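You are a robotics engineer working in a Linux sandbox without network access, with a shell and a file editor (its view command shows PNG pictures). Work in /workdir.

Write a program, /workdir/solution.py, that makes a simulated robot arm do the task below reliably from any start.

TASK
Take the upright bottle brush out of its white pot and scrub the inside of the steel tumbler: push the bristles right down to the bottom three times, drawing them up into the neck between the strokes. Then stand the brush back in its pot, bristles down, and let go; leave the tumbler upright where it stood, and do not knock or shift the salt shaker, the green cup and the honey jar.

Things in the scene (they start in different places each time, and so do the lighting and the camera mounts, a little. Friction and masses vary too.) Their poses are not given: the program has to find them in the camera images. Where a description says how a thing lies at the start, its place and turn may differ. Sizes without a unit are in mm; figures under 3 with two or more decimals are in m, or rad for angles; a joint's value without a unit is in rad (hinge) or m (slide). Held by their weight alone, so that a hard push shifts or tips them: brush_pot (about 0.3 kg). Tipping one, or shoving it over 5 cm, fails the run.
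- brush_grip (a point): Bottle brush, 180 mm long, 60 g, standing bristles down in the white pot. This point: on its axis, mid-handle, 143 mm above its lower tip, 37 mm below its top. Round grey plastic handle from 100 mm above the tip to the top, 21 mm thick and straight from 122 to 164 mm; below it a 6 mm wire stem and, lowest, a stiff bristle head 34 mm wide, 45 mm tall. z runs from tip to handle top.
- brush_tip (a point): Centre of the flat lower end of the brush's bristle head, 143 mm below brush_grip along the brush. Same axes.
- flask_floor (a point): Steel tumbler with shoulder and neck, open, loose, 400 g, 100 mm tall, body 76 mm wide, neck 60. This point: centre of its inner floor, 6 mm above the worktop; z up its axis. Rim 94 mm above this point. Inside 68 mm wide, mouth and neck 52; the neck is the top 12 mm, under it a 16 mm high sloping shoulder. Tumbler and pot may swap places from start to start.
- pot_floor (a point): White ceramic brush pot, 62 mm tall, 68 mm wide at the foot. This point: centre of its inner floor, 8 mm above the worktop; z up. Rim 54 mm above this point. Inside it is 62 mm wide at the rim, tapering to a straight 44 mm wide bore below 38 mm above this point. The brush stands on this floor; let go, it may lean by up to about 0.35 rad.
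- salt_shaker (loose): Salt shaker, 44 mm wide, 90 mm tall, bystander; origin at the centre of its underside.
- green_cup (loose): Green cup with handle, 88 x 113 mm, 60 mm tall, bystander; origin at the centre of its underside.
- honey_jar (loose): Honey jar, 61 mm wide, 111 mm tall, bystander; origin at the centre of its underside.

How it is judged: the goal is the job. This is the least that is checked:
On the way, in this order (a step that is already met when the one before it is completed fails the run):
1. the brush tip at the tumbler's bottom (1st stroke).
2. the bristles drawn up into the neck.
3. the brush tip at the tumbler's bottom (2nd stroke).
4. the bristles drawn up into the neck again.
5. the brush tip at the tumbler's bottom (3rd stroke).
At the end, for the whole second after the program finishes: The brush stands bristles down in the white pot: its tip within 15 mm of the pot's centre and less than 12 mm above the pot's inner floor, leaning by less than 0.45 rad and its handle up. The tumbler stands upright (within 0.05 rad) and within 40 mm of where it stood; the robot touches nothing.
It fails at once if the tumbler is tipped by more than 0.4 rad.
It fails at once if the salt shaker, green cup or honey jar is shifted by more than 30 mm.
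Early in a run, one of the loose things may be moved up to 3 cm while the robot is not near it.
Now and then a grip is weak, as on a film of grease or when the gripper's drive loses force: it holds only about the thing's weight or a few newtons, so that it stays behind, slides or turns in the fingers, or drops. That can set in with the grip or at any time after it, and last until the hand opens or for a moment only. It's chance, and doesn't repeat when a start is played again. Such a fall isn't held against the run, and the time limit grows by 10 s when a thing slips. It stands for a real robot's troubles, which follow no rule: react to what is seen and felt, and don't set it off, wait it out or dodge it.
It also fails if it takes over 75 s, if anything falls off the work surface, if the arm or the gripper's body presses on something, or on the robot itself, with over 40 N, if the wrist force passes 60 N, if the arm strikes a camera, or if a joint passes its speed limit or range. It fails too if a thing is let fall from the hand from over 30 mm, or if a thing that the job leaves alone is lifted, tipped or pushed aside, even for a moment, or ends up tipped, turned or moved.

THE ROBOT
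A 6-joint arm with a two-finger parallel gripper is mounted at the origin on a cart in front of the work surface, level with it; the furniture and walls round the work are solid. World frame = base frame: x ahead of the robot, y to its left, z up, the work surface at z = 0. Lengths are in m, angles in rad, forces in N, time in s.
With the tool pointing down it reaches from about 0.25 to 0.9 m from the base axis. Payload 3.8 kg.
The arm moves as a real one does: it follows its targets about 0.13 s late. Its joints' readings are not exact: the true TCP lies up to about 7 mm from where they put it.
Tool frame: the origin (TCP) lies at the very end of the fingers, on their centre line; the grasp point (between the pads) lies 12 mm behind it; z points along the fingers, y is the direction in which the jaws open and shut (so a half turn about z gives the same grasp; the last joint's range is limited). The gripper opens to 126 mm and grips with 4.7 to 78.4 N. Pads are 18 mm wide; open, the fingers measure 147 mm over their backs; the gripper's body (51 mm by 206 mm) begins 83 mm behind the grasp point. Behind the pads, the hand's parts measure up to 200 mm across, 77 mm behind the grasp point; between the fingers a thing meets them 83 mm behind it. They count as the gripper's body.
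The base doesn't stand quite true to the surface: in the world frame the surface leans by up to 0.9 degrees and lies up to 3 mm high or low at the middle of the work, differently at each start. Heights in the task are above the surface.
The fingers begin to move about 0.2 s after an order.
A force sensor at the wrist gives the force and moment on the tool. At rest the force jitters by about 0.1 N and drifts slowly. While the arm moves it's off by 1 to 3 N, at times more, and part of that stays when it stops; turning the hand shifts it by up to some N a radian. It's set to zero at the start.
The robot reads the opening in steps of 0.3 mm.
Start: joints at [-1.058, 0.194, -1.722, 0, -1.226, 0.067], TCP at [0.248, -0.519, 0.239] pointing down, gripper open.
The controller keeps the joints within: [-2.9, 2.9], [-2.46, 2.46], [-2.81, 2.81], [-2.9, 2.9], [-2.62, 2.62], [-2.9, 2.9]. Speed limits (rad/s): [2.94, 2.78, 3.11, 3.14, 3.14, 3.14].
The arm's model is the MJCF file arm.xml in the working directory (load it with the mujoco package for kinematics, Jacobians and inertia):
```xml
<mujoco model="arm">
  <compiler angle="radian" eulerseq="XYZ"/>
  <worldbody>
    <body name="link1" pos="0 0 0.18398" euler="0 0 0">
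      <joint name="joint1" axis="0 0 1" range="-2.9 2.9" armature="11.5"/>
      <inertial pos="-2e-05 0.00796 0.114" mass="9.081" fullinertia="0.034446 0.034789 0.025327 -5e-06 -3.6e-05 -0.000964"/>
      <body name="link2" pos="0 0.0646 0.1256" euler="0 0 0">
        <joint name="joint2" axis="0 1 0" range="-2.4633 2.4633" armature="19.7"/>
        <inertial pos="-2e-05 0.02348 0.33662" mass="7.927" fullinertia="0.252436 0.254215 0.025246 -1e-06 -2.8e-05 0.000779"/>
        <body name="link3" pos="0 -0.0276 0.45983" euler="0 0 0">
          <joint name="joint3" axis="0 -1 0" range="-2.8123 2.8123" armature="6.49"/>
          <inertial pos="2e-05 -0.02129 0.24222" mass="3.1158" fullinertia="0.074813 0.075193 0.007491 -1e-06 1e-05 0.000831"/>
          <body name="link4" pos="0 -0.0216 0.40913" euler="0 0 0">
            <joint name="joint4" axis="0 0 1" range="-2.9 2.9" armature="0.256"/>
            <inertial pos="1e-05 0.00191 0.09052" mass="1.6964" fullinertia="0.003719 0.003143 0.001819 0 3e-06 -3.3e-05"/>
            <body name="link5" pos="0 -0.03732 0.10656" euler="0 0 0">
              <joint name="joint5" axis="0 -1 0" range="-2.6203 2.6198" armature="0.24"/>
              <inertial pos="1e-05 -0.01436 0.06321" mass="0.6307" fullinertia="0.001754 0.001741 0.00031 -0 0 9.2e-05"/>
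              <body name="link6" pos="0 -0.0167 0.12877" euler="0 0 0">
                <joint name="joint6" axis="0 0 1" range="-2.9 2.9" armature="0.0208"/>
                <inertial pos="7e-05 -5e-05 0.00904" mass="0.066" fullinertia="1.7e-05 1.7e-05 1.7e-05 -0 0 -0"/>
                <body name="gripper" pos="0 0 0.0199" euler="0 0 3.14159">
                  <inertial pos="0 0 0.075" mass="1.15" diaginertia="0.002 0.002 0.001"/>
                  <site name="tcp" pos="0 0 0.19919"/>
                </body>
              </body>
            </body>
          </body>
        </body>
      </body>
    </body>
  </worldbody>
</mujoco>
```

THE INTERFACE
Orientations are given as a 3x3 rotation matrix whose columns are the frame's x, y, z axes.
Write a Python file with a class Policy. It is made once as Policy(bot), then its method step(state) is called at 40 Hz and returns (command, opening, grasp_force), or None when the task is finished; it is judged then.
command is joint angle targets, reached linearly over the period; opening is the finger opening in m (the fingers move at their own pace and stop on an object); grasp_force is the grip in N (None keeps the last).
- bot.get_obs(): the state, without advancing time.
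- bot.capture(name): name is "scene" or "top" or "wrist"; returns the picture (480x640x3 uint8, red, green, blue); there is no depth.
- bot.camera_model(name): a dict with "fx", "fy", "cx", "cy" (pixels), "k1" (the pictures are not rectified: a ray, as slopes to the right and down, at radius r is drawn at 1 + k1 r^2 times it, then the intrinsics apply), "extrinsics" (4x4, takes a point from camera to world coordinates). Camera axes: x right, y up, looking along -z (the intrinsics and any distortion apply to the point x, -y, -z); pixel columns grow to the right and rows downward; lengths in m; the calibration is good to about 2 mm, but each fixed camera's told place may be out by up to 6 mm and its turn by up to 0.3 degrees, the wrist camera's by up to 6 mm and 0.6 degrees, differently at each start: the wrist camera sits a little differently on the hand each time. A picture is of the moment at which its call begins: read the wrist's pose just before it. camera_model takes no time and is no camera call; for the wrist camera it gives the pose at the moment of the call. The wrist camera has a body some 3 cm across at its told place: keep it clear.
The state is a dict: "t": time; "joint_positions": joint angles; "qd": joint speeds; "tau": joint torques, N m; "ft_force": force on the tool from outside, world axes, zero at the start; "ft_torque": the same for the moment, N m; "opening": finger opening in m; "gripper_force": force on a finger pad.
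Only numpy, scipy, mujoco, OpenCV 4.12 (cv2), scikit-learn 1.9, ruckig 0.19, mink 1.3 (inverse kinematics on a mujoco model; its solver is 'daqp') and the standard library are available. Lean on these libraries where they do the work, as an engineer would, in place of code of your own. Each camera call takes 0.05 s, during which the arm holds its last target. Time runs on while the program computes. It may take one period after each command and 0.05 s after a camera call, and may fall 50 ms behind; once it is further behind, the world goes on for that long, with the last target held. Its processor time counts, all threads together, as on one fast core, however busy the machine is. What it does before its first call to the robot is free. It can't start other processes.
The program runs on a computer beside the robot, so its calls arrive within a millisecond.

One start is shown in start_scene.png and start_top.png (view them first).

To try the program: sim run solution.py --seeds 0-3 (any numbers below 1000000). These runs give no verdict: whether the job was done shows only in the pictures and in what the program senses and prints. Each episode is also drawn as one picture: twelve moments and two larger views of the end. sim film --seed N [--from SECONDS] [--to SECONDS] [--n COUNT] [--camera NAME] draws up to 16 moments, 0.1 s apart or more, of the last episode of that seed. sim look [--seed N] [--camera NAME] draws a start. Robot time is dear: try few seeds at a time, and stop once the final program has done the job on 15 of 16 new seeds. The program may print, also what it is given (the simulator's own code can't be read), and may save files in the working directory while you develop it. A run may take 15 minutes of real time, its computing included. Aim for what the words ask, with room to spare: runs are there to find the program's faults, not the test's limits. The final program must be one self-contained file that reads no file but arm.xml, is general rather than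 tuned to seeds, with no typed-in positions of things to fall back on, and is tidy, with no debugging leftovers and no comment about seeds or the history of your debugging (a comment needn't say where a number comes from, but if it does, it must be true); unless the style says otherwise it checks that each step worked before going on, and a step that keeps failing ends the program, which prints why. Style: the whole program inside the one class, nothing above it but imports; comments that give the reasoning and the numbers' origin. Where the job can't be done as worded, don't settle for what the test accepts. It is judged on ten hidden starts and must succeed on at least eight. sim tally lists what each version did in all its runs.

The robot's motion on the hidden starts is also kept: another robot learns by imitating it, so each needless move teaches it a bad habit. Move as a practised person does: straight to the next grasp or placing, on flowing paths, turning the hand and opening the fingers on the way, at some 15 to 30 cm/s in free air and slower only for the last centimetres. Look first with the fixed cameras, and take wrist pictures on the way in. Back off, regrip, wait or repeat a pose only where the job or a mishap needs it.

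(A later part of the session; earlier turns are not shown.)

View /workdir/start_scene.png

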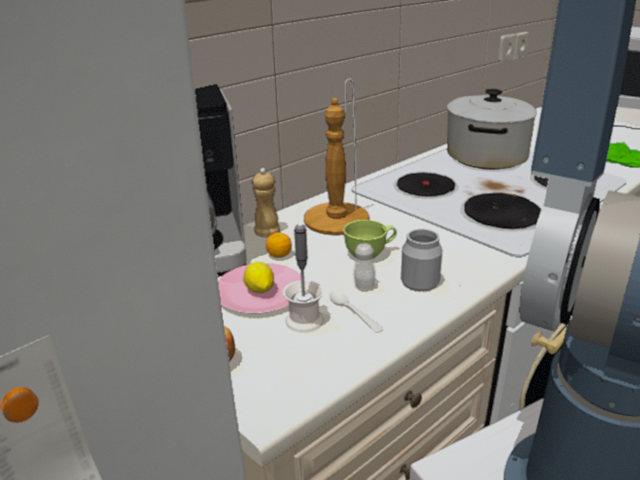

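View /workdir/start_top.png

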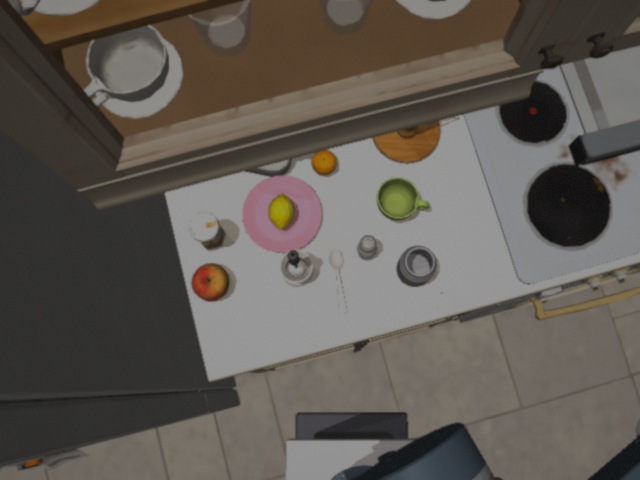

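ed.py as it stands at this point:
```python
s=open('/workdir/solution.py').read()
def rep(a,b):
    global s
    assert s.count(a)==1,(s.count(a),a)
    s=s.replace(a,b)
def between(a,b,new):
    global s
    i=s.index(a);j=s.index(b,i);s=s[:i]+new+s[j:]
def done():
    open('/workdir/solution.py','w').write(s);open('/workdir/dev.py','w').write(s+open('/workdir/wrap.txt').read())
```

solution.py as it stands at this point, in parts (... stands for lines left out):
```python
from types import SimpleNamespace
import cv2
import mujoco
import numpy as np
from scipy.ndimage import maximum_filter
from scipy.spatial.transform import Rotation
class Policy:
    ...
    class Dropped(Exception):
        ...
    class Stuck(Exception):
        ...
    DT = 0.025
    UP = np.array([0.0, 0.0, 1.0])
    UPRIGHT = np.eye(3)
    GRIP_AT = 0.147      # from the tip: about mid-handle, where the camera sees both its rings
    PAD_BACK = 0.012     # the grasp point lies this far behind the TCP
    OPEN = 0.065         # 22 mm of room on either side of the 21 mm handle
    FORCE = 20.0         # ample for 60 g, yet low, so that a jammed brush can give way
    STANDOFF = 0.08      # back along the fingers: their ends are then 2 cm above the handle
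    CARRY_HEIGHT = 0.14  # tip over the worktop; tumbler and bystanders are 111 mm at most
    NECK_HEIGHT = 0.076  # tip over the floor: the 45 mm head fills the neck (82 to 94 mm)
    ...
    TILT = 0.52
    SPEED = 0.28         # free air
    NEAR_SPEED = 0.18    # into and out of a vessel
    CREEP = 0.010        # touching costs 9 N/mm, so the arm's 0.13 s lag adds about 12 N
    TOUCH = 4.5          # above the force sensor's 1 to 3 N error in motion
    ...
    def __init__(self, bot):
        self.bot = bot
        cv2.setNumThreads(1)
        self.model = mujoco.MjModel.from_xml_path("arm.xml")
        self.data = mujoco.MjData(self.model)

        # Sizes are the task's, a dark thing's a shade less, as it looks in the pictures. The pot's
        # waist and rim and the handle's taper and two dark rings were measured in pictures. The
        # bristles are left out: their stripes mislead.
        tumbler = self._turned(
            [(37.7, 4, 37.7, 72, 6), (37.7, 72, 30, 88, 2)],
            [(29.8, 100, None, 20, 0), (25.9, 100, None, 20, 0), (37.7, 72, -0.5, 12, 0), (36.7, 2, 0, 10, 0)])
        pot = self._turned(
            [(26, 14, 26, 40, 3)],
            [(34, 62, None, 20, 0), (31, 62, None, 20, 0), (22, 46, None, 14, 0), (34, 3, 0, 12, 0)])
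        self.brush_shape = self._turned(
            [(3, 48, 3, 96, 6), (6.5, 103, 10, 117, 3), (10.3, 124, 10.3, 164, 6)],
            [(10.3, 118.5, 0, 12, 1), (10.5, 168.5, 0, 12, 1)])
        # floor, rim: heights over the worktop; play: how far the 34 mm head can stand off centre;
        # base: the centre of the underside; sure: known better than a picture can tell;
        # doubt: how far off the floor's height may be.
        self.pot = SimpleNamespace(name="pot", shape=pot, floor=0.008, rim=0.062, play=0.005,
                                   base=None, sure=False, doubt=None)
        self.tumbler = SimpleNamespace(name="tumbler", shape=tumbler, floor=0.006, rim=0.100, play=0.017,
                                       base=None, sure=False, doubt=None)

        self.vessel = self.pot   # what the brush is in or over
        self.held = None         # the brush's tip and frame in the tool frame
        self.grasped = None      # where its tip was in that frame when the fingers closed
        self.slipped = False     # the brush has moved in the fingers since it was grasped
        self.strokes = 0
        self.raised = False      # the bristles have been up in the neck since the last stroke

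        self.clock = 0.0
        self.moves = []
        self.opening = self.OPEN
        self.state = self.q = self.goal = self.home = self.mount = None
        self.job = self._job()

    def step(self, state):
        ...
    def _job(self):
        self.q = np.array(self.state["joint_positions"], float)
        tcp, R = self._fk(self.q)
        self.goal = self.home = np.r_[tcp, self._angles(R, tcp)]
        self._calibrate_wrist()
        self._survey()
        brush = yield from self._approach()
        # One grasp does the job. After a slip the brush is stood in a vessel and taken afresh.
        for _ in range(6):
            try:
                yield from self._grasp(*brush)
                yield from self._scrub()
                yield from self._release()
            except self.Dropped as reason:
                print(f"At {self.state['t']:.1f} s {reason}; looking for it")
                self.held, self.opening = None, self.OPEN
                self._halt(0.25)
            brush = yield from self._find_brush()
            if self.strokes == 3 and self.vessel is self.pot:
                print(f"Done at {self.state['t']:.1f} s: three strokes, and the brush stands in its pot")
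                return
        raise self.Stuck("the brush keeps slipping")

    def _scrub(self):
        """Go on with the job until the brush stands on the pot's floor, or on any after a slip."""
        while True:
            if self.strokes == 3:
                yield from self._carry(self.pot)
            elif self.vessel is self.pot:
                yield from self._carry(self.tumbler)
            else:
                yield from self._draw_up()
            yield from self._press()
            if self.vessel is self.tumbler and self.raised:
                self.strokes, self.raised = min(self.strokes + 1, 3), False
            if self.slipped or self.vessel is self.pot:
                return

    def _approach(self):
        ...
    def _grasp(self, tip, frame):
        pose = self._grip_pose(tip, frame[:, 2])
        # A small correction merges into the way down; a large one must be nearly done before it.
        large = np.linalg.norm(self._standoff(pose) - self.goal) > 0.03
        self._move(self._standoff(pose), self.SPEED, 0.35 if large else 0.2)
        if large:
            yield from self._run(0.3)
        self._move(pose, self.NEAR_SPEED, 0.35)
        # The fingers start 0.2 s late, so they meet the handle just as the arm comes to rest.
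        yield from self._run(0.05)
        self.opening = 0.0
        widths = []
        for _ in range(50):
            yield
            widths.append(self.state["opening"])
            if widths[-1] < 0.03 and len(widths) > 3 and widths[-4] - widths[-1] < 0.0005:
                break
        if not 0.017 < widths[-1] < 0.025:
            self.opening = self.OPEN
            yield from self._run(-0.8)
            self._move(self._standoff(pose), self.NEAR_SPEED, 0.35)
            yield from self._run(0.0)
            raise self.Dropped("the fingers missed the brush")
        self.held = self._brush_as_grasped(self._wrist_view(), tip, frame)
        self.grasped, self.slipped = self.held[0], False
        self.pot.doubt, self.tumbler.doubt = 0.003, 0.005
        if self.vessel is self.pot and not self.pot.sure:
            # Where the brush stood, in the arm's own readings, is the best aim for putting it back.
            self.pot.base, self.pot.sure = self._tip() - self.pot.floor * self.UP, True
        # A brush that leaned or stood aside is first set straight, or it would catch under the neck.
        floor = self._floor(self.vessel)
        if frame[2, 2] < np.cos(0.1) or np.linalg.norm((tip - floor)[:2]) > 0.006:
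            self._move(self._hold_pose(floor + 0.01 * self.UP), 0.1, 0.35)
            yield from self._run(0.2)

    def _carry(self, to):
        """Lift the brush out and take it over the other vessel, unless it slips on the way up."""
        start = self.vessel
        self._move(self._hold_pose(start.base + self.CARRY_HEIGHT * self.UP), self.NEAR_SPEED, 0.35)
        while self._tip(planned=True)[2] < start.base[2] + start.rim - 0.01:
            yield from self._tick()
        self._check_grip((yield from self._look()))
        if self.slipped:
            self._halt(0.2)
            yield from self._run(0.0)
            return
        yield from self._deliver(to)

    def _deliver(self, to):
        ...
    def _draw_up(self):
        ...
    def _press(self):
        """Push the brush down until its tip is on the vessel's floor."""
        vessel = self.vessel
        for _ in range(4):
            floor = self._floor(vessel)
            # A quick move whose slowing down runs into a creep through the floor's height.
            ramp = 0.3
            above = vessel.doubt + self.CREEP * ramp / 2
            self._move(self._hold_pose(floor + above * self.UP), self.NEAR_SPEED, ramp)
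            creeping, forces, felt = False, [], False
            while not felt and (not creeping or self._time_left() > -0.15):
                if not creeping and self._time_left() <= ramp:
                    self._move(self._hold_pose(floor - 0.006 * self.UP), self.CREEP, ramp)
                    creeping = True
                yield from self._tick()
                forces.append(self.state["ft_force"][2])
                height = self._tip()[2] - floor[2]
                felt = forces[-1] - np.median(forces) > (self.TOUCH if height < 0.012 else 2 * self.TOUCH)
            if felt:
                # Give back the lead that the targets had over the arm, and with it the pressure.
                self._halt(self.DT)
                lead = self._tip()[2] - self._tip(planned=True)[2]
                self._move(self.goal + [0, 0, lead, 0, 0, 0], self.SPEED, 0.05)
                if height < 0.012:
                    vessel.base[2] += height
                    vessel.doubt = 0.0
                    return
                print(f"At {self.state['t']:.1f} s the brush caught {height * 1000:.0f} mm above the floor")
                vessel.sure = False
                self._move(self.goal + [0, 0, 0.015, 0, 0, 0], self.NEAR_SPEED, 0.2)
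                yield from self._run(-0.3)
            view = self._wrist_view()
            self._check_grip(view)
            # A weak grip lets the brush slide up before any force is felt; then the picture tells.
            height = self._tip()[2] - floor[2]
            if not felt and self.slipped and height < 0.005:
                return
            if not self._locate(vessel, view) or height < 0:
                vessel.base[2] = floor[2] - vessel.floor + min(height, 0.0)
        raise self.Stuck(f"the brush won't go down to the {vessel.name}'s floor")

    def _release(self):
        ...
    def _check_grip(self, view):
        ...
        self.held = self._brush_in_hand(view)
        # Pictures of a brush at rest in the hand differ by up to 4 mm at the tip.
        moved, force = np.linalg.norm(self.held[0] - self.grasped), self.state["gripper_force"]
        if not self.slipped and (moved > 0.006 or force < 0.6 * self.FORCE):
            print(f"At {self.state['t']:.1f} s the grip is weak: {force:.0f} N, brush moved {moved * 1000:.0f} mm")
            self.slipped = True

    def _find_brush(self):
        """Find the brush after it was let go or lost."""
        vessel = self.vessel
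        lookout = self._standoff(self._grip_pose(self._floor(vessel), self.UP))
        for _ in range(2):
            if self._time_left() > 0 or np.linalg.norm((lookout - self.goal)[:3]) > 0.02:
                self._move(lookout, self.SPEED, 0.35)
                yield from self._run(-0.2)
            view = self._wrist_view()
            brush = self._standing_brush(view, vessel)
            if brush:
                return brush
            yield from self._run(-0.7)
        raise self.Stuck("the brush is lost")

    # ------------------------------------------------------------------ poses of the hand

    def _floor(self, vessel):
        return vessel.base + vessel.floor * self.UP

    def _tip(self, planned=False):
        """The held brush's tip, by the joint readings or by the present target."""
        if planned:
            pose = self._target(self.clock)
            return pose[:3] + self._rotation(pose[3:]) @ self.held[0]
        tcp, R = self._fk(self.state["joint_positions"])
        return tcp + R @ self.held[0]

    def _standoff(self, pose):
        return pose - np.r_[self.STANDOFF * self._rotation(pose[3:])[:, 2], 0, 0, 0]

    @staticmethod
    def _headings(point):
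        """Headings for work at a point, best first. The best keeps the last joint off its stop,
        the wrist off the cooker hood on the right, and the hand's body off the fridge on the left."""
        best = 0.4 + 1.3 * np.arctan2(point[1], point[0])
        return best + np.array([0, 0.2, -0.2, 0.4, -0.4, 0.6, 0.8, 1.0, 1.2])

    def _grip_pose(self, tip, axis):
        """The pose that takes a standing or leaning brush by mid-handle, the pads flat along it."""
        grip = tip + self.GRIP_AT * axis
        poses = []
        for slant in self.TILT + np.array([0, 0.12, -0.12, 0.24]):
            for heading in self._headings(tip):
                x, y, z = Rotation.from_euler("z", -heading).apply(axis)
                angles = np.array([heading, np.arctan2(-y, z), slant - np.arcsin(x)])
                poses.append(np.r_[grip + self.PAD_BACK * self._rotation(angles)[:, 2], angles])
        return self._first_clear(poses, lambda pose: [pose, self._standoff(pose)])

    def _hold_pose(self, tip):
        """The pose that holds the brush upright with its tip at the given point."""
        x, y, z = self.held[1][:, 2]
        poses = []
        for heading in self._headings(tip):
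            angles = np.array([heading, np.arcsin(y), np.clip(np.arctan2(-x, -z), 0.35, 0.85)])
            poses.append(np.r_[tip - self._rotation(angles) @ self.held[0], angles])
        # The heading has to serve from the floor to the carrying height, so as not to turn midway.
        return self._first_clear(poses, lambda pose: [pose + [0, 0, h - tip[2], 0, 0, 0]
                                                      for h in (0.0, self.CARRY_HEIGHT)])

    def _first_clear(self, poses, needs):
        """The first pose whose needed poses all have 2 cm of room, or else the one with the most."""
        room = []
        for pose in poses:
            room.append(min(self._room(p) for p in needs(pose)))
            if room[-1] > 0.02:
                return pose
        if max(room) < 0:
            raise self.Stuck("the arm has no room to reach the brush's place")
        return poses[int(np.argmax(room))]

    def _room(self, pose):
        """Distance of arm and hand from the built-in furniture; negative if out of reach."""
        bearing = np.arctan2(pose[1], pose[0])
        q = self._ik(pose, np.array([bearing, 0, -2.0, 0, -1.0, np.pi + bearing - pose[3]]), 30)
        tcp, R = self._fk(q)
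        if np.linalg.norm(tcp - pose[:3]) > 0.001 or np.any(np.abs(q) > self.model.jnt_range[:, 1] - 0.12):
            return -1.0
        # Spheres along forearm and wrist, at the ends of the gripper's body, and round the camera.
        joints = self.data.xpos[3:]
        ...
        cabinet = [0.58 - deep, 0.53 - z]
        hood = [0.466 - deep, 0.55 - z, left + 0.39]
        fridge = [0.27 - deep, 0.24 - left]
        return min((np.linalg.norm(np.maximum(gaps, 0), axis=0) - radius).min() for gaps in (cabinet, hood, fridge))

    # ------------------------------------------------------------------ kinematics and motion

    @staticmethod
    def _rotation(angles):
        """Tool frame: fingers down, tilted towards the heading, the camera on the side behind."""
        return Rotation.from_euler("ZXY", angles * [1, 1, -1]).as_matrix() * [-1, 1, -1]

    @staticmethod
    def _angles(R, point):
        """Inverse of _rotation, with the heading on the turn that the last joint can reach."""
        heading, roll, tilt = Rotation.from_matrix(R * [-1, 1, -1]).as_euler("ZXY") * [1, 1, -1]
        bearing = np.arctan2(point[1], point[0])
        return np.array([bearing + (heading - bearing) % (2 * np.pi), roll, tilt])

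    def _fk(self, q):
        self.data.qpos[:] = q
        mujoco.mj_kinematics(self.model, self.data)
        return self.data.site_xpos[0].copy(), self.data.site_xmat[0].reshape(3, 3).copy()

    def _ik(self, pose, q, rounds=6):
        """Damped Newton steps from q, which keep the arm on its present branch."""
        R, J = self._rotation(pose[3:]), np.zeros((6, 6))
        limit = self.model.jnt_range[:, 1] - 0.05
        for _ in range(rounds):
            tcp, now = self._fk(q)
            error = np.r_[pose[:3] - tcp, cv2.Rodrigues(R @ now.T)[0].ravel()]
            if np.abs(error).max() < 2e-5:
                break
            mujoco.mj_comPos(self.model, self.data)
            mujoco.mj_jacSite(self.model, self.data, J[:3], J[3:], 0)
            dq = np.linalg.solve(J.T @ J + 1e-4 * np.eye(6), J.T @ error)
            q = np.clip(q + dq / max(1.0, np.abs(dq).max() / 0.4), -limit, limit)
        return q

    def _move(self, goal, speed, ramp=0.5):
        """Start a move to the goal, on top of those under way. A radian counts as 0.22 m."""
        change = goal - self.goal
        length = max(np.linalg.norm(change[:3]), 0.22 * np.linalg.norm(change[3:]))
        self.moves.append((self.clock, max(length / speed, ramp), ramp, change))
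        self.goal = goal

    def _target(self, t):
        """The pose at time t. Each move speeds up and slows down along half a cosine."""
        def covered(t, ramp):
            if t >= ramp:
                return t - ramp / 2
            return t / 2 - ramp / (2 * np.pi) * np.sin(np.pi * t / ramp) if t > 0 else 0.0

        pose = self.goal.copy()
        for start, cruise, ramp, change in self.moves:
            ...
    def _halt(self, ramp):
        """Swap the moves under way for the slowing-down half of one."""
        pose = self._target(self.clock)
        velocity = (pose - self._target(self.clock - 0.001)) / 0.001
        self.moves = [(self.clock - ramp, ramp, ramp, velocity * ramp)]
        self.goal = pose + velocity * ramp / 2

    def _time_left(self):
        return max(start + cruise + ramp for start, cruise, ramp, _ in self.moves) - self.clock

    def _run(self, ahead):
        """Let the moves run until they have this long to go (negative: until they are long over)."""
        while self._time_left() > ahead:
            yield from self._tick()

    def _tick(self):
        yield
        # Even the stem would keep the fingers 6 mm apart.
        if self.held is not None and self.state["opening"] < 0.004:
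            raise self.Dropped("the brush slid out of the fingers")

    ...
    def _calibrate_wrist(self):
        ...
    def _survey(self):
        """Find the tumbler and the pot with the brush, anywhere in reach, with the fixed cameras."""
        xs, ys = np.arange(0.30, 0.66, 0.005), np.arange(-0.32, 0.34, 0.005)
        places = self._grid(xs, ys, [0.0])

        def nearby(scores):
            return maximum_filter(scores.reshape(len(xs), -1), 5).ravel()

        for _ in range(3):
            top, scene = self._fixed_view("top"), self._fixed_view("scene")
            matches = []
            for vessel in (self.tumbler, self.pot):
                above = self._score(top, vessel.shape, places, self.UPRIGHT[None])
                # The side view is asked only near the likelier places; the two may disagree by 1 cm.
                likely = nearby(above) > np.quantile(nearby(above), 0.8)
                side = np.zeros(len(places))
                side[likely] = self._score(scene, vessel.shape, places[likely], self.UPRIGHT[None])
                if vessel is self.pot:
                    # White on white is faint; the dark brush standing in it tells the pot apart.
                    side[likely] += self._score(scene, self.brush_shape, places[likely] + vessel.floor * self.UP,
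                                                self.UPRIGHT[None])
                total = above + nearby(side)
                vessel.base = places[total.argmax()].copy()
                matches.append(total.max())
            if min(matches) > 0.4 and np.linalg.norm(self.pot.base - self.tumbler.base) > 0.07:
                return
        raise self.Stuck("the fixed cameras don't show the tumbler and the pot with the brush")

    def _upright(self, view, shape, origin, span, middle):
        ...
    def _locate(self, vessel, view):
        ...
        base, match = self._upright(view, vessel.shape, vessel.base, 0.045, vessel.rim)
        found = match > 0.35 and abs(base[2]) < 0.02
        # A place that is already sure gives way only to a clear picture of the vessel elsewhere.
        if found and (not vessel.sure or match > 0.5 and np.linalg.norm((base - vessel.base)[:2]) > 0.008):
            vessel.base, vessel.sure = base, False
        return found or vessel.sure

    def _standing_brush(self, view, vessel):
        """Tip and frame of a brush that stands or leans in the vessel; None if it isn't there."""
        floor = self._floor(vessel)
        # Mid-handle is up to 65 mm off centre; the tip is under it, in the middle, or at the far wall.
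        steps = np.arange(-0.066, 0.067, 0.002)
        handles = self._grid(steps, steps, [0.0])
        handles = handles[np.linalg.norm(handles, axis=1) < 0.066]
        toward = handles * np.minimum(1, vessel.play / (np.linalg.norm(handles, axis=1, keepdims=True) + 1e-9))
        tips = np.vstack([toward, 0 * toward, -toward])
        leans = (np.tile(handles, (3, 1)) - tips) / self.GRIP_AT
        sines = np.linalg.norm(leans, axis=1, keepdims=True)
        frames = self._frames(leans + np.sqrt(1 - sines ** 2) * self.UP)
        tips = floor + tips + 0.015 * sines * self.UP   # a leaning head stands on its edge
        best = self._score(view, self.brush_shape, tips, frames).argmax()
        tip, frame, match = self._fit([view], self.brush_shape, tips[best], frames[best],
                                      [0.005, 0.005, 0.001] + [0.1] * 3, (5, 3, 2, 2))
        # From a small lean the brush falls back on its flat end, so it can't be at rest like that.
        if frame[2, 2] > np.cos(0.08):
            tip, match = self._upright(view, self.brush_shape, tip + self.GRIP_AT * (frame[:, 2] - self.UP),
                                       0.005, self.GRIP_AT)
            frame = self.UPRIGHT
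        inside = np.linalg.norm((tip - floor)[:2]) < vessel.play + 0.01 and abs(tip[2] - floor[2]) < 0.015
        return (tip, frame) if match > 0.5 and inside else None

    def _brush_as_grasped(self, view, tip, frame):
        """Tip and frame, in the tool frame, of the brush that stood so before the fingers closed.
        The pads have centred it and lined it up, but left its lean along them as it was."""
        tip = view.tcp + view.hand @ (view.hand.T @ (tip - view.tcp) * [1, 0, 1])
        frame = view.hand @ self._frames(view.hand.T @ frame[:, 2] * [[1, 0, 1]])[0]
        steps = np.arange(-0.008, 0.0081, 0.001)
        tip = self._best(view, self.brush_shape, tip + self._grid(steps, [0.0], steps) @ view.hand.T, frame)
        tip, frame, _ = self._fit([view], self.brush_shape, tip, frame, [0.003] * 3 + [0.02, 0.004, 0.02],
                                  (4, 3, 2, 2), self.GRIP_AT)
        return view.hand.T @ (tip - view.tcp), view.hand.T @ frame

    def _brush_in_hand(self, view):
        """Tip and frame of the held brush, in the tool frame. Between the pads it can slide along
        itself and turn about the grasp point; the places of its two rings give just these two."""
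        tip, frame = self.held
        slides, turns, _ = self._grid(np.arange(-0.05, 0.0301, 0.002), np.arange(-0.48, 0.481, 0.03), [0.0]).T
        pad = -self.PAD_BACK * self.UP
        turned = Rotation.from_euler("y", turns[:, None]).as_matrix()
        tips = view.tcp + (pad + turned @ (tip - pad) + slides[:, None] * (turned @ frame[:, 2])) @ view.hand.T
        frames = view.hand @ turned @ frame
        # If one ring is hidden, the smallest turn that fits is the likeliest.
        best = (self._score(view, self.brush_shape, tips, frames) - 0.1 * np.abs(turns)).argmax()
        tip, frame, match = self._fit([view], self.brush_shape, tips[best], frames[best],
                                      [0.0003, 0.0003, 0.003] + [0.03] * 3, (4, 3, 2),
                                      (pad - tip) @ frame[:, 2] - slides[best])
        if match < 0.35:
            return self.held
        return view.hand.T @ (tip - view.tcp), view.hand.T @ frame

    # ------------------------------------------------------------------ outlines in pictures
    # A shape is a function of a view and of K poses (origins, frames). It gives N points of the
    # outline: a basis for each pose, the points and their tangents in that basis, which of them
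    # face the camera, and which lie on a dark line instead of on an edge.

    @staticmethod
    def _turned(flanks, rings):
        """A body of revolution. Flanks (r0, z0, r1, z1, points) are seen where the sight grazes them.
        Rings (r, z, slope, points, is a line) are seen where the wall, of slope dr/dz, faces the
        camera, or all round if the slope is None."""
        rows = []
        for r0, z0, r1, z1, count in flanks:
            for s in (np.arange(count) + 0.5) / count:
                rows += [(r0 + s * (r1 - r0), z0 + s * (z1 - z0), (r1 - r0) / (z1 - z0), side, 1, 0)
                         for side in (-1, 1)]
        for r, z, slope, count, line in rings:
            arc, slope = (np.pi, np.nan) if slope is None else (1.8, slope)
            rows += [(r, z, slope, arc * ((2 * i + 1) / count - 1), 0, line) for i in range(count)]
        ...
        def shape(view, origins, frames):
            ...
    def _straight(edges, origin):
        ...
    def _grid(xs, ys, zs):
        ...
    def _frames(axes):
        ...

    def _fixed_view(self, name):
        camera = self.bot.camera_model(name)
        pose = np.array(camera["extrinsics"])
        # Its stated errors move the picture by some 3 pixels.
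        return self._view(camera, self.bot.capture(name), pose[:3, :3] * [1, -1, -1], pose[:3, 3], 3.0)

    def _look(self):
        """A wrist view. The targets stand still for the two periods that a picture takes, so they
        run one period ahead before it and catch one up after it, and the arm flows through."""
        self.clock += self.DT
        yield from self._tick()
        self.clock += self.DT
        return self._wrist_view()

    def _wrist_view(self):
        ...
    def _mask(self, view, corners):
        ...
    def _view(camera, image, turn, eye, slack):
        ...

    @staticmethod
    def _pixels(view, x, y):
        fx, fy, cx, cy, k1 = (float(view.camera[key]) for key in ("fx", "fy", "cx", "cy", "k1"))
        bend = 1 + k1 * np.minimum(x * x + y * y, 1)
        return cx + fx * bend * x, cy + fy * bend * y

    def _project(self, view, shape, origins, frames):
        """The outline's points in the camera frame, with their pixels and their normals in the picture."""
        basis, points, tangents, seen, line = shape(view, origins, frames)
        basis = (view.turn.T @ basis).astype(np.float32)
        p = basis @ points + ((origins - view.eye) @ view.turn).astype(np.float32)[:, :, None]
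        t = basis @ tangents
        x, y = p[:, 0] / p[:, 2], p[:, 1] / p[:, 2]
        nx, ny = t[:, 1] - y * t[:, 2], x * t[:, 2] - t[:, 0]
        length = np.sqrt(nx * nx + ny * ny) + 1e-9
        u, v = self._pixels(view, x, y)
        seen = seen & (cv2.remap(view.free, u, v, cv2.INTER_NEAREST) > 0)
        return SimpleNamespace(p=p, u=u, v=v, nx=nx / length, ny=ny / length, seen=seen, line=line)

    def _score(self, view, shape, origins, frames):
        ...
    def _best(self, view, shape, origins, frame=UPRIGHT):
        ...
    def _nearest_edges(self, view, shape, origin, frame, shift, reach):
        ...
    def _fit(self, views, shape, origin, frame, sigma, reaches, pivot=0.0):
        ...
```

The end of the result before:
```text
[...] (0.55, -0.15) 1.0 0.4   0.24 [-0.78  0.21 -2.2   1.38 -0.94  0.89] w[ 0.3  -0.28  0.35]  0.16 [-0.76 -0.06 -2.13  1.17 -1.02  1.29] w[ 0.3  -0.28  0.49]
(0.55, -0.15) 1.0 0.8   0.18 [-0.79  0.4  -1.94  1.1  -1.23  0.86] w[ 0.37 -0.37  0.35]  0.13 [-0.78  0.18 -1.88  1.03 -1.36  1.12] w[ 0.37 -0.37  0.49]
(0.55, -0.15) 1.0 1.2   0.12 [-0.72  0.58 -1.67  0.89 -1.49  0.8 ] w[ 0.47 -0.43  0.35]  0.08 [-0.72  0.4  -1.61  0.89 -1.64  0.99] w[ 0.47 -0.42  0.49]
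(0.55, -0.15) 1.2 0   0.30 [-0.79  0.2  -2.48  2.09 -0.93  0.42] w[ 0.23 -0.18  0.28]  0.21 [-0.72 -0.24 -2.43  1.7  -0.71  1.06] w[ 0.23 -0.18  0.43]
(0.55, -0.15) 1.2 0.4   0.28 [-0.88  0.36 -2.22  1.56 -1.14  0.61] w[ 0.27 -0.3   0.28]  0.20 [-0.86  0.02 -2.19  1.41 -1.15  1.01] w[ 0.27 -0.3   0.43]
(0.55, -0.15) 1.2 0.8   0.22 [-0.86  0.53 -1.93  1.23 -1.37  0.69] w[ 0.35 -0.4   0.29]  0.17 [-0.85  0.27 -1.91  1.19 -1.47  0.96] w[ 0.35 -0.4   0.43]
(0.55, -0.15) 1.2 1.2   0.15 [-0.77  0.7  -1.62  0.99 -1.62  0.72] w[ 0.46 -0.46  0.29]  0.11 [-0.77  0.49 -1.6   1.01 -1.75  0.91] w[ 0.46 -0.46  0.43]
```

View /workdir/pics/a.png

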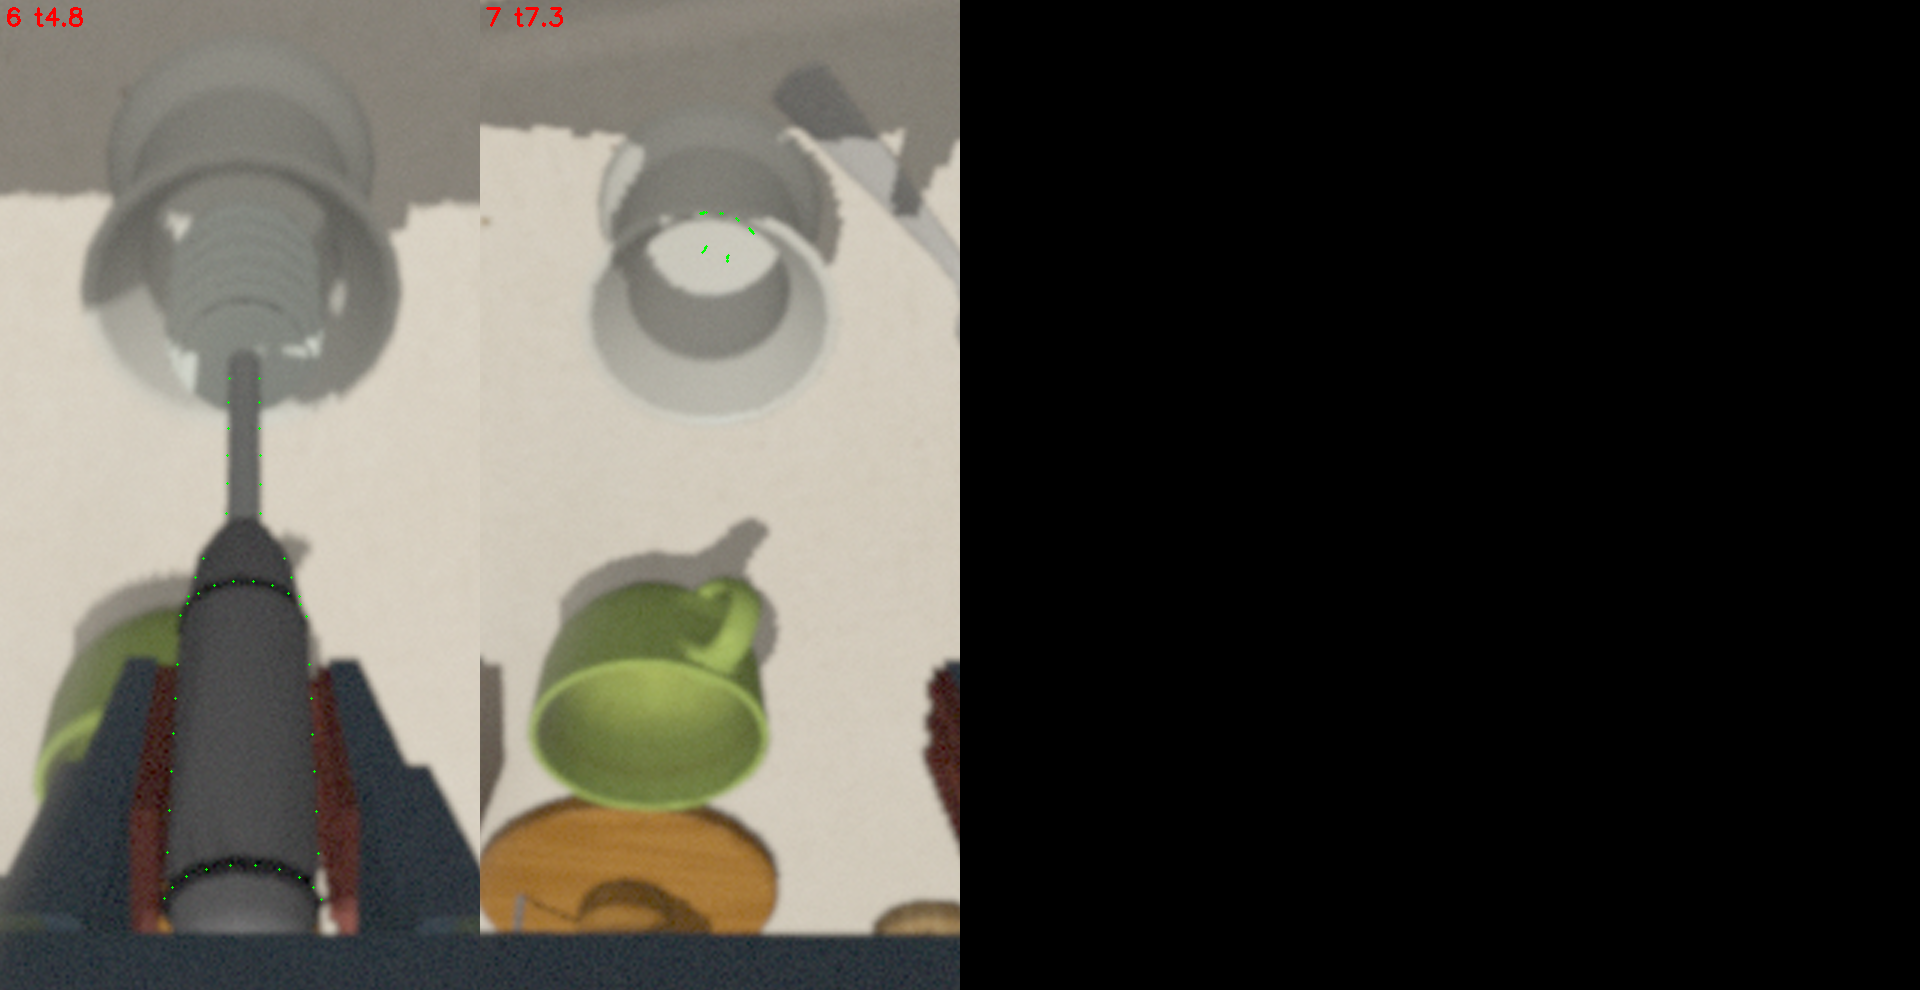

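```bash
cd /workdir; cp solution.py /tmp/before_fetch.py; python - <<'E'
from ed import *
between("        brush = yield from self._approach()","    def _scrub",'''        brush = yield from self._approach()
        # One grasp does the job. After a slip the brush is stood in a vessel and taken afresh.
        for _ in range(7):
            try:
                if brush:
                    yield from self._grasp(*brush)
                    yield from self._scrub()
                else:
                    yield from self._fetch()
                yield from self._release()
            except self.Dropped as reason:
                print(f"At {self.state['t']:.1f} s {reason}; looking for it")
                self.held, self.opening = None, self.OPEN
                self._halt(0.25)
            brush = yield from self._find_brush()
            if brush and self.strokes == 3 and self.vessel is self.pot:
                print(f"Done at {self.state['t']:.1f} s: three strokes, and the brush stands in its pot")
                return
        raise self.Stuck("the brush keeps slipping")

''')
between("        # The fingers start 0.2 s late","        self.pot.doubt, self.tumbler.doubt",'''        # The fingers start 0.2 s late, so they meet the handle just as the arm comes to rest.
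        yield from self._run(0.0)
        yield from self._close(tip, frame, self._standoff(pose))
''')
rep("    def _carry(self, to):",'''    def _close(self, tip, frame, way_out):
        """Close the fingers on the brush and measure how it sits in them; back out if they miss."""
        width, self.opening, widths = self.opening, 0.0, []
        for _ in range(50):
            yield
            widths.append(self.state["opening"])
            if widths[-1] < 0.03 and len(widths) > 3 and widths[-4] - widths[-1] < 0.0005:
                break
        if not 0.017 < widths[-1] < 0.025:
            self.opening = width
            yield from self._wait(0.5)
            self._move(way_out, self.NEAR_SPEED, 0.35)
            yield from self._run(0.0)
            raise self.Dropped("the fingers missed the brush")
        self.held = self._brush_as_grasped(self._wrist_view(), tip, frame)
        self.grasped, self.slipped = self.held[0], False

    def _carry(self, to):''')
between("    def _find_brush(self):","    # ------------------------------------------------------------------ poses of the hand",'''    def _find_brush(self):
        """Tip and frame of the brush, if it is in the vessel over which it was let go or lost."""
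        if np.linalg.norm((self.goal[:3] - self.vessel.base)[:2]) > 0.11:
            return None
        lookout = self._standoff(self._grip_pose(self._floor(self.vessel), self.UP))
        if self._time_left() > 0 or np.linalg.norm((lookout - self.goal)[:3]) > 0.02:
            self._move(lookout, self.SPEED, 0.35)
            yield from self._run(-0.2)
        brush = self._standing_brush(self._wrist_view(), self.vessel)
        if not brush:
            yield from self._wait(0.7)   # it may still be rocking
            brush = self._standing_brush(self._wrist_view(), self.vessel)
        return brush

    def _fetch(self):
        """Pick a fallen brush off the worktop and stand it in the pot."""
        # From the start pose the arm hides nothing from the top camera.
        self._move(self.home, self.SPEED)
        yield from self._run(-0.1)
        tip, frame = self._lying_brush(self._fixed_view("top"))
        # The fingers open only a little and stay 14 cm up, over everything that stands about.
        self.opening = 0.045
        pose = self._pick_pose(tip, frame[:, 2], 0.14)
        if self._room(pose) < 0.005:
            raise self.Stuck("the fallen brush lies too near the furniture to be picked up")
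        # Large turns of the hand are made over the worktop's front edge, clear of the furniture.
        clear = np.array([0.35, -0.09, 0.29])
        for goal, ahead in ((np.r_[clear, pose[3:]], 0.3), (pose, -0.2)):
            self._move(goal, self.SPEED)
            yield from self._run(ahead)
        tip, frame = self._lying_brush(self._wrist_view(), tip, frame)
        above = self._pick_pose(tip, frame[:, 2], 0.14)
        self._move(above, self.NEAR_SPEED, 0.25)
        # Down until something is touched, slowly enough to keep that under 30 N.
        self._move(self._pick_pose(tip, frame[:, 2], tip[2] - 0.03), 0.02)
        rest = self.state["ft_force"]
        while self._time_left() > 0 and np.linalg.norm(self.state["ft_force"] - rest) < self.TOUCH:
            yield
        self._ease_off(0.002)
        yield from self._run(-0.1)
        if self.goal[2] > (tip + self.GRIP_AT * frame[:, 2])[2] + 0.003:
            self._move(above, self.NEAR_SPEED, 0.35)
            yield from self._run(0.0)
            raise self.Stuck("something stands in the way of the fallen brush")
        yield from self._close(tip, frame, above)

        self.vessel = self.pot
        over = self.pot.base + self.CARRY_HEIGHT * self.UP
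        upright = self._hold_pose(over)
        for goal, ahead in ((above, 0.2), (np.r_[clear, above[3:]], 0.4),
                            (np.r_[clear, upright[3], 0, 0], 0.4), (upright, -0.2)):
            self._move(goal, self.SPEED)
            yield from self._run(ahead)
        # Held crosswise, the head is out of the wrist camera's view; the scene camera sees it.
        self.held = self._brush_from_side(self._scene_view(self.pot))
        self.grasped, self.pot.doubt = self.held[0], 0.008
        self._move(self._hold_pose(over), self.NEAR_SPEED, 0.25)
        yield from self._run(0.3)
        yield from self._press()

''')
rep('''                # Give back the lead that the targets had over the arm, and with it the pressure.
                self._halt(self.DT)
                lead = self._tip()[2] - self._tip(planned=True)[2]
                self._move(self.goal + [0, 0, lead, 0, 0, 0], self.SPEED, 0.05)
''','''                self._ease_off(0.0)
''')
rep("    def _time_left(self):",'''    def _ease_off(self, gap):
        """Stop after a touch, and give back the targets' lead over the arm, and with it the pressure."""
        self._halt(self.DT)
        lead = self._fk(self.state["joint_positions"])[0][2] - self.goal[2]
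        self._move(self.goal + [0, 0, lead + gap, 0, 0, 0], self.SPEED, 0.05)

    def _time_left(self):''')
rep("    def _tick(self):",'''    def _wait(self, seconds):
        for _ in range(round(seconds / self.DT)):
            yield from self._tick()

    def _tick(self):''')
between("    @staticmethod\n    def _headings","    def _first_clear",'''    @staticmethod
    def _headings(point, tilt):
        """Headings for work at a point, best first. The best keeps the last joint off its stop,
        the wrist off the cooker hood on the right, and the hand's body off the fridge on the left.
        A hand that leans far back has to come from the side, or its wrist would meet the base."""
        best = 0.4 + 1.3 * np.arctan2(point[1], point[0]) + np.clip(2 * (tilt - 0.6), 0, 0.6)
        return best + np.array([0, 0.2, -0.2, 0.4, -0.4, 0.6, 0.8, 1.0, 1.2])

    def _grip_pose(self, tip, axis):
        """The pose that takes a standing or leaning brush by mid-handle, the pads flat along it."""
        grip = tip + self.GRIP_AT * axis
        poses = []
        for slant in self.TILT + np.array([0, 0.12, -0.12, 0.24]):
            ahead = Rotation.from_euler("z", -self._headings(tip, slant)[0]).apply(axis)[0]
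            for heading in self._headings(tip, slant - ahead):
                x, y, z = Rotation.from_euler("z", -heading).apply(axis)
                angles = np.array([heading, np.arctan2(-y, z), slant - np.arcsin(x)])
                poses.append(np.r_[grip + self.PAD_BACK * self._rotation(angles)[:, 2], angles])
        return self._first_clear(poses, lambda pose: [pose, self._standoff(pose)])

    def _pick_pose(self, tip, axis, height):
        """The pose over a lying brush's handle: nearly upright, the camera on the bristles' side.
        Where the last joint can't turn that far, the closing pads swing the brush round."""
        grip = tip + self.GRIP_AT * axis
        bearing = np.arctan2(grip[1], grip[0])
        turn = np.clip((np.arctan2(axis[1], axis[0]) - bearing) % (2 * np.pi), 0.45, 2 * np.pi - 0.45)
        return np.array([grip[0], grip[1], height, bearing + turn, 0.0, -0.15])

    def _hold_pose(self, tip):
        """The pose that holds the brush upright with its tip at the given point. If the hand can't
        lean that far, the brush leans instead, about the middle of its head."""
        x, y, z = axis = self.held[1][:, 2]
        tilt = np.clip(np.arctan2(-x, -z), 0.35, 1.3)
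        poses = []
        for heading in self._headings(tip, tilt):
            angles = np.array([heading, np.arcsin(y), tilt])
            head = self._rotation(angles) @ (self.held[0] + 0.022 * axis)
            poses.append(np.r_[tip + 0.022 * self.UP - head, angles])
        # The heading has to serve from the floor to the carrying height, so as not to turn midway.
        return self._first_clear(poses, lambda pose: [pose + [0, 0, h - tip[2], 0, 0, 0]
                                                      for h in (0.0, self.CARRY_HEIGHT)])

''')
between("    def _standing_brush(","    def _brush_as_grasped",'''    def _standing_brush(self, view, vessel):
        """Tip and frame of a brush that stands or leans in the vessel; None if it isn't there."""
        floor, frame = self._floor(vessel), self.UPRIGHT
        tip, match = self._upright(view, self.brush_shape, floor, vessel.play + 0.005, self.GRIP_AT)
        if match < 0.62 or abs(tip[2] - floor[2]) > 0.007:
            # A leaning brush may point at the wrist camera, so the scene camera joins in. Mid-handle
            # is up to 66 mm off centre; the tip is under it, in the middle, or at the far wall.
            views = [view, self._scene_view(vessel)]
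            steps = np.arange(-0.066, 0.067, 0.002)
            handles = self._grid(steps, steps, [0.0])
            off = np.linalg.norm(handles, axis=1) + 1e-9
            handles, off = handles[off < 0.066], off[off < 0.066, None]
            toward = handles * np.minimum(1, vessel.play / off)
            tips = np.vstack([toward, 0 * toward, -toward])
            leans = (np.tile(handles, (3, 1)) - tips) / self.GRIP_AT
            sines = np.linalg.norm(leans, axis=1, keepdims=True)
            frames = self._frames(leans + np.sqrt(1 - sines ** 2) * self.UP)
            tips = floor + tips + 0.015 * sines * self.UP   # a leaning head stands on its edge
            best = sum(self._score(v, self.brush_shape, tips, frames) for v in views).argmax()
            tip, frame, match = self._fit(views, self.brush_shape, tips[best], frames[best],
                                          [0.005, 0.005, 0.002] + [0.1] * 3, (4, 3, 2, 2))
            if match < 0.45 or not self._dark_handle(view, tip, frame):
                return None
        return (tip, frame) if np.linalg.norm((tip - floor)[:2]) < vessel.play + 0.012 else None

    def _dark_handle(self, view, tip, frame):
        """Whether the picture is dark grey where this pose puts the handle."""
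        colour = np.median(self._colours(view, tip + np.outer(np.linspace(0.11, 0.16, 9), frame[:, 2])), 0)
        return colour.max() < 0.8 * np.quantile(view.image[::8, ::8], 0.8) and np.ptp(colour) < 0.12 * colour.max()

    def _lying_brush(self, view, tip=None, frame=None):
        """Tip and frame of the brush on the worktop: anywhere in a top view, or near a given pose."""
        if tip is None:
            # Its handle is where the picture has gone dark since the survey.
            handles = self._grid(np.arange(0.25, 0.7, 0.003), np.arange(-0.35, 0.38, 0.003), [0.011])
            change = self._colours(view, handles).mean(1) / self._colours(self.first_top, handles).mean(1)
            handles = handles[np.argsort(change)[:600]]
            bearings = np.arange(0, 2 * np.pi, 0.06)
        else:
            steps = np.arange(-0.016, 0.0161, 0.002)
            handles = tip + self.GRIP_AT * frame[:, 2] + self._grid(steps, steps, steps[2:-2:2])
            bearings = np.arctan2(frame[1, 2], frame[0, 2]) + np.arange(-0.09, 0.091, 0.03)
        # The head is thicker than the handle, so the brush slopes down to its top by 0.05 rad.
        frames = self._frames(np.c_[np.cos(bearings), np.sin(bearings), np.full(len(bearings), -0.05)])
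        frames = np.repeat(frames, len(handles), 0)
        tips = np.tile(handles, (len(bearings), 1)) - self.GRIP_AT * frames[:, :, 2]
        best = self._score(view, self.brush_shape, tips, frames).argmax()
        tip, frame, match = self._fit([view], self.brush_shape, tips[best], frames[best],
                                      [0.003] * 3 + [0.02] * 3, (3, 2, 2), self.GRIP_AT)
        if match < 0.4 or not self._dark_handle(view, tip, frame):
            raise self.Stuck("the brush is neither in the vessel nor lying in sight on the worktop")
        return tip, frame

    def _brush_from_side(self, view):
        """Tip and frame, in the tool frame, of the held brush as a fixed camera sees it."""
        tcp, hand = self._fk(self.state["joint_positions"])
        tip, frame = self.held
        across = np.cross(self.UP, tcp - view.eye)
        shifts, turns, _ = self._grid(np.arange(-0.01, 0.0101, 0.001), np.arange(-0.3, 0.301, 0.01), [0.0]).T
        frames = hand @ Rotation.from_euler("y", turns[:, None]).as_matrix() @ frame
        grip = tcp + hand @ (tip + self.GRIP_AT * frame[:, 2])
        tips = grip + np.outer(shifts, across / np.linalg.norm(across)) - self.GRIP_AT * frames[:, :, 2]
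        best = (self._score(view, self.brush_shape, tips, frames) - 0.2 * np.abs(turns)).argmax()
        return hand.T @ (tips[best] - tcp), hand.T @ frames[best]

''')
rep('''            top, scene = self._fixed_view("top"), self._fixed_view("scene")
''','''            top, scene = self._fixed_view("top"), self._fixed_view("scene")
            self.first_top = top
''')
rep("self.home = self.mount = None","self.home = self.mount = self.first_top = None")
rep("    def _look(self):",'''    def _scene_view(self, vessel):
        """A scene view, shifted so that the vessel is where the wrist camera has put it."""
        view = self._fixed_view("scene")
        sight = vessel.base - view.eye
        steps = np.arange(-0.014, 0.0141, 0.001)
        places = vessel.base + self._grid(steps, steps, [0.0]) @ self._frames(sight[None])[0].T
        view.eye, view.slack = view.eye + vessel.base - self._best(view, vessel.shape, places), 1.0
        return view

    def _look(self):''')
rep("    def _project(self,",'''    def _colours(self, view, points):
        p = (points - view.eye) @ view.turn
        u, v = self._pixels(view, p[:, 0] / p[:, 2], p[:, 1] / p[:, 2])
        return view.image[np.clip(np.rint(v), 0, 479).astype(int), np.clip(np.rint(u), 0, 639).astype(int)] + 1e-3

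    def _project(self,''')
done()
w=open('wrap.txt').read()
w=w.replace("    def _press(s):",'''    def _lying_brush(s,*a):
        try: r=_P._lying_brush(s,*a)
        finally: print(' lying m%.2f'%s.match)
        print(' %.1f lying'%s.state['t'],(r[0]+.147*r[1][:,2])*1e3,r[1][:,2]*100); return r
    def _brush_from_side(s,v):
        r=_P._brush_from_side(s,v); print(' side',s.held[0]*1e3,r[0]*1e3); t,H=s._fk(s.state['joint_positions']); o=s._project(v,s.brush_shape,(t+H@r[0])[None],(H@r[1])[None]); v.fits.append(np.c_[o.u[o.seen],o.v[o.seen]]); return r
    def _press(s):''')
open('wrap.txt','w').write(w);done()
E
cat > inj.sh <<'E'
(cat dev.py; echo "LEG=$1;DELAY=$2"; cat inj.txt) > devi.py; sim run devi.py --seeds $3
E
sh inj.sh 1 0.5 19-22
```

```text
seed 19: ran (10.39 s, 0.24 s of it while the program computed)
  peaks (forces smoothed over 0.04 s; joint_speed as a share of its limit): {'wrist_N': 2.01, 'joint_speed': 0.61}
  printed:
    /workdir/data/r9395245093.pkl
    At 5.8 s the brush slid out of the fingers; looking for it
     lying m0.70
    Stopped after 0 strokes: the brush is neither in the vessel nor lying in sight on the worktop
    4.8:[ 0.7  0.2 -0.3]0.83
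     min pad force 0.0
seed 20: ran (9.43 s, 0.23 s of it while the program computed)
  peaks (forces smoothed over 0.04 s; joint_speed as a share of its limit): {'wrist_N': 5.93, 'joint_speed': 0.61}
  printed:
    /workdir/data/r9395246505.pkl
    At 5.0 s the brush slid out of the fingers; looking for it
     lying m0.81
     7.9 lying [552.6  89.8  11.1] [29.1 95.5 -5.3]
    Stopped after 0 strokes: the fallen brush lies too near the furniture to be picked up
    4.0:[ 1.1 -0.3 -0.3]0.77
     min pad force 0.0
seed 21: ran (19.54 s, 0.19 s of it while the program computed)
  peaks (forces smoothed over 0.04 s; joint_speed as a share of its limit): {'wrist_N': 6.22, 'joint_speed': 0.47}
  printed:
    /workdir/data/r9397145920.pkl
    At 6.0 s the brush slid out of the fingers; looking for it
     lying m0.72
     8.7 lying [540.7 -85.1  11.3] [ 21.1 -97.6  -5.1]
     lying m0.89
     12.9 lying [536.7 -85.8  18.2] [ 20.2 -97.7  -6.6]
    Stopped after 0 strokes: something stands in the way of the fallen brush
    5.0:[ 1.3 -0.  -0.6]0.78
     min pad force 0.0
seed 22: ran (9.17 s, 0.25 s of it while the program computed)
  peaks (forces smoothed over 0.04 s; joint_speed as a share of its limit): {'wrist_N': 1.25, 'joint_speed': 0.29}
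  printed:
    /workdir/data/r9395254627.pkl
     3.5 stand None m0.28
     4.3 stand None m0.26
     lying m0.35
    Stopped after 0 strokes: the brush is neither in the vessel nor lying in sight on the worktop
    
     min pad force None
seed 19 drawn, picture: /workdir/pics/film_48_19.png
seed 20 drawn, picture: /workdir/pics/film_48_20.png
seed 21 drawn, picture: /workdir/pics/film_48_21.png
seed 22 drawn, picture: /workdir/pics/film_48_22.png
4 run
```

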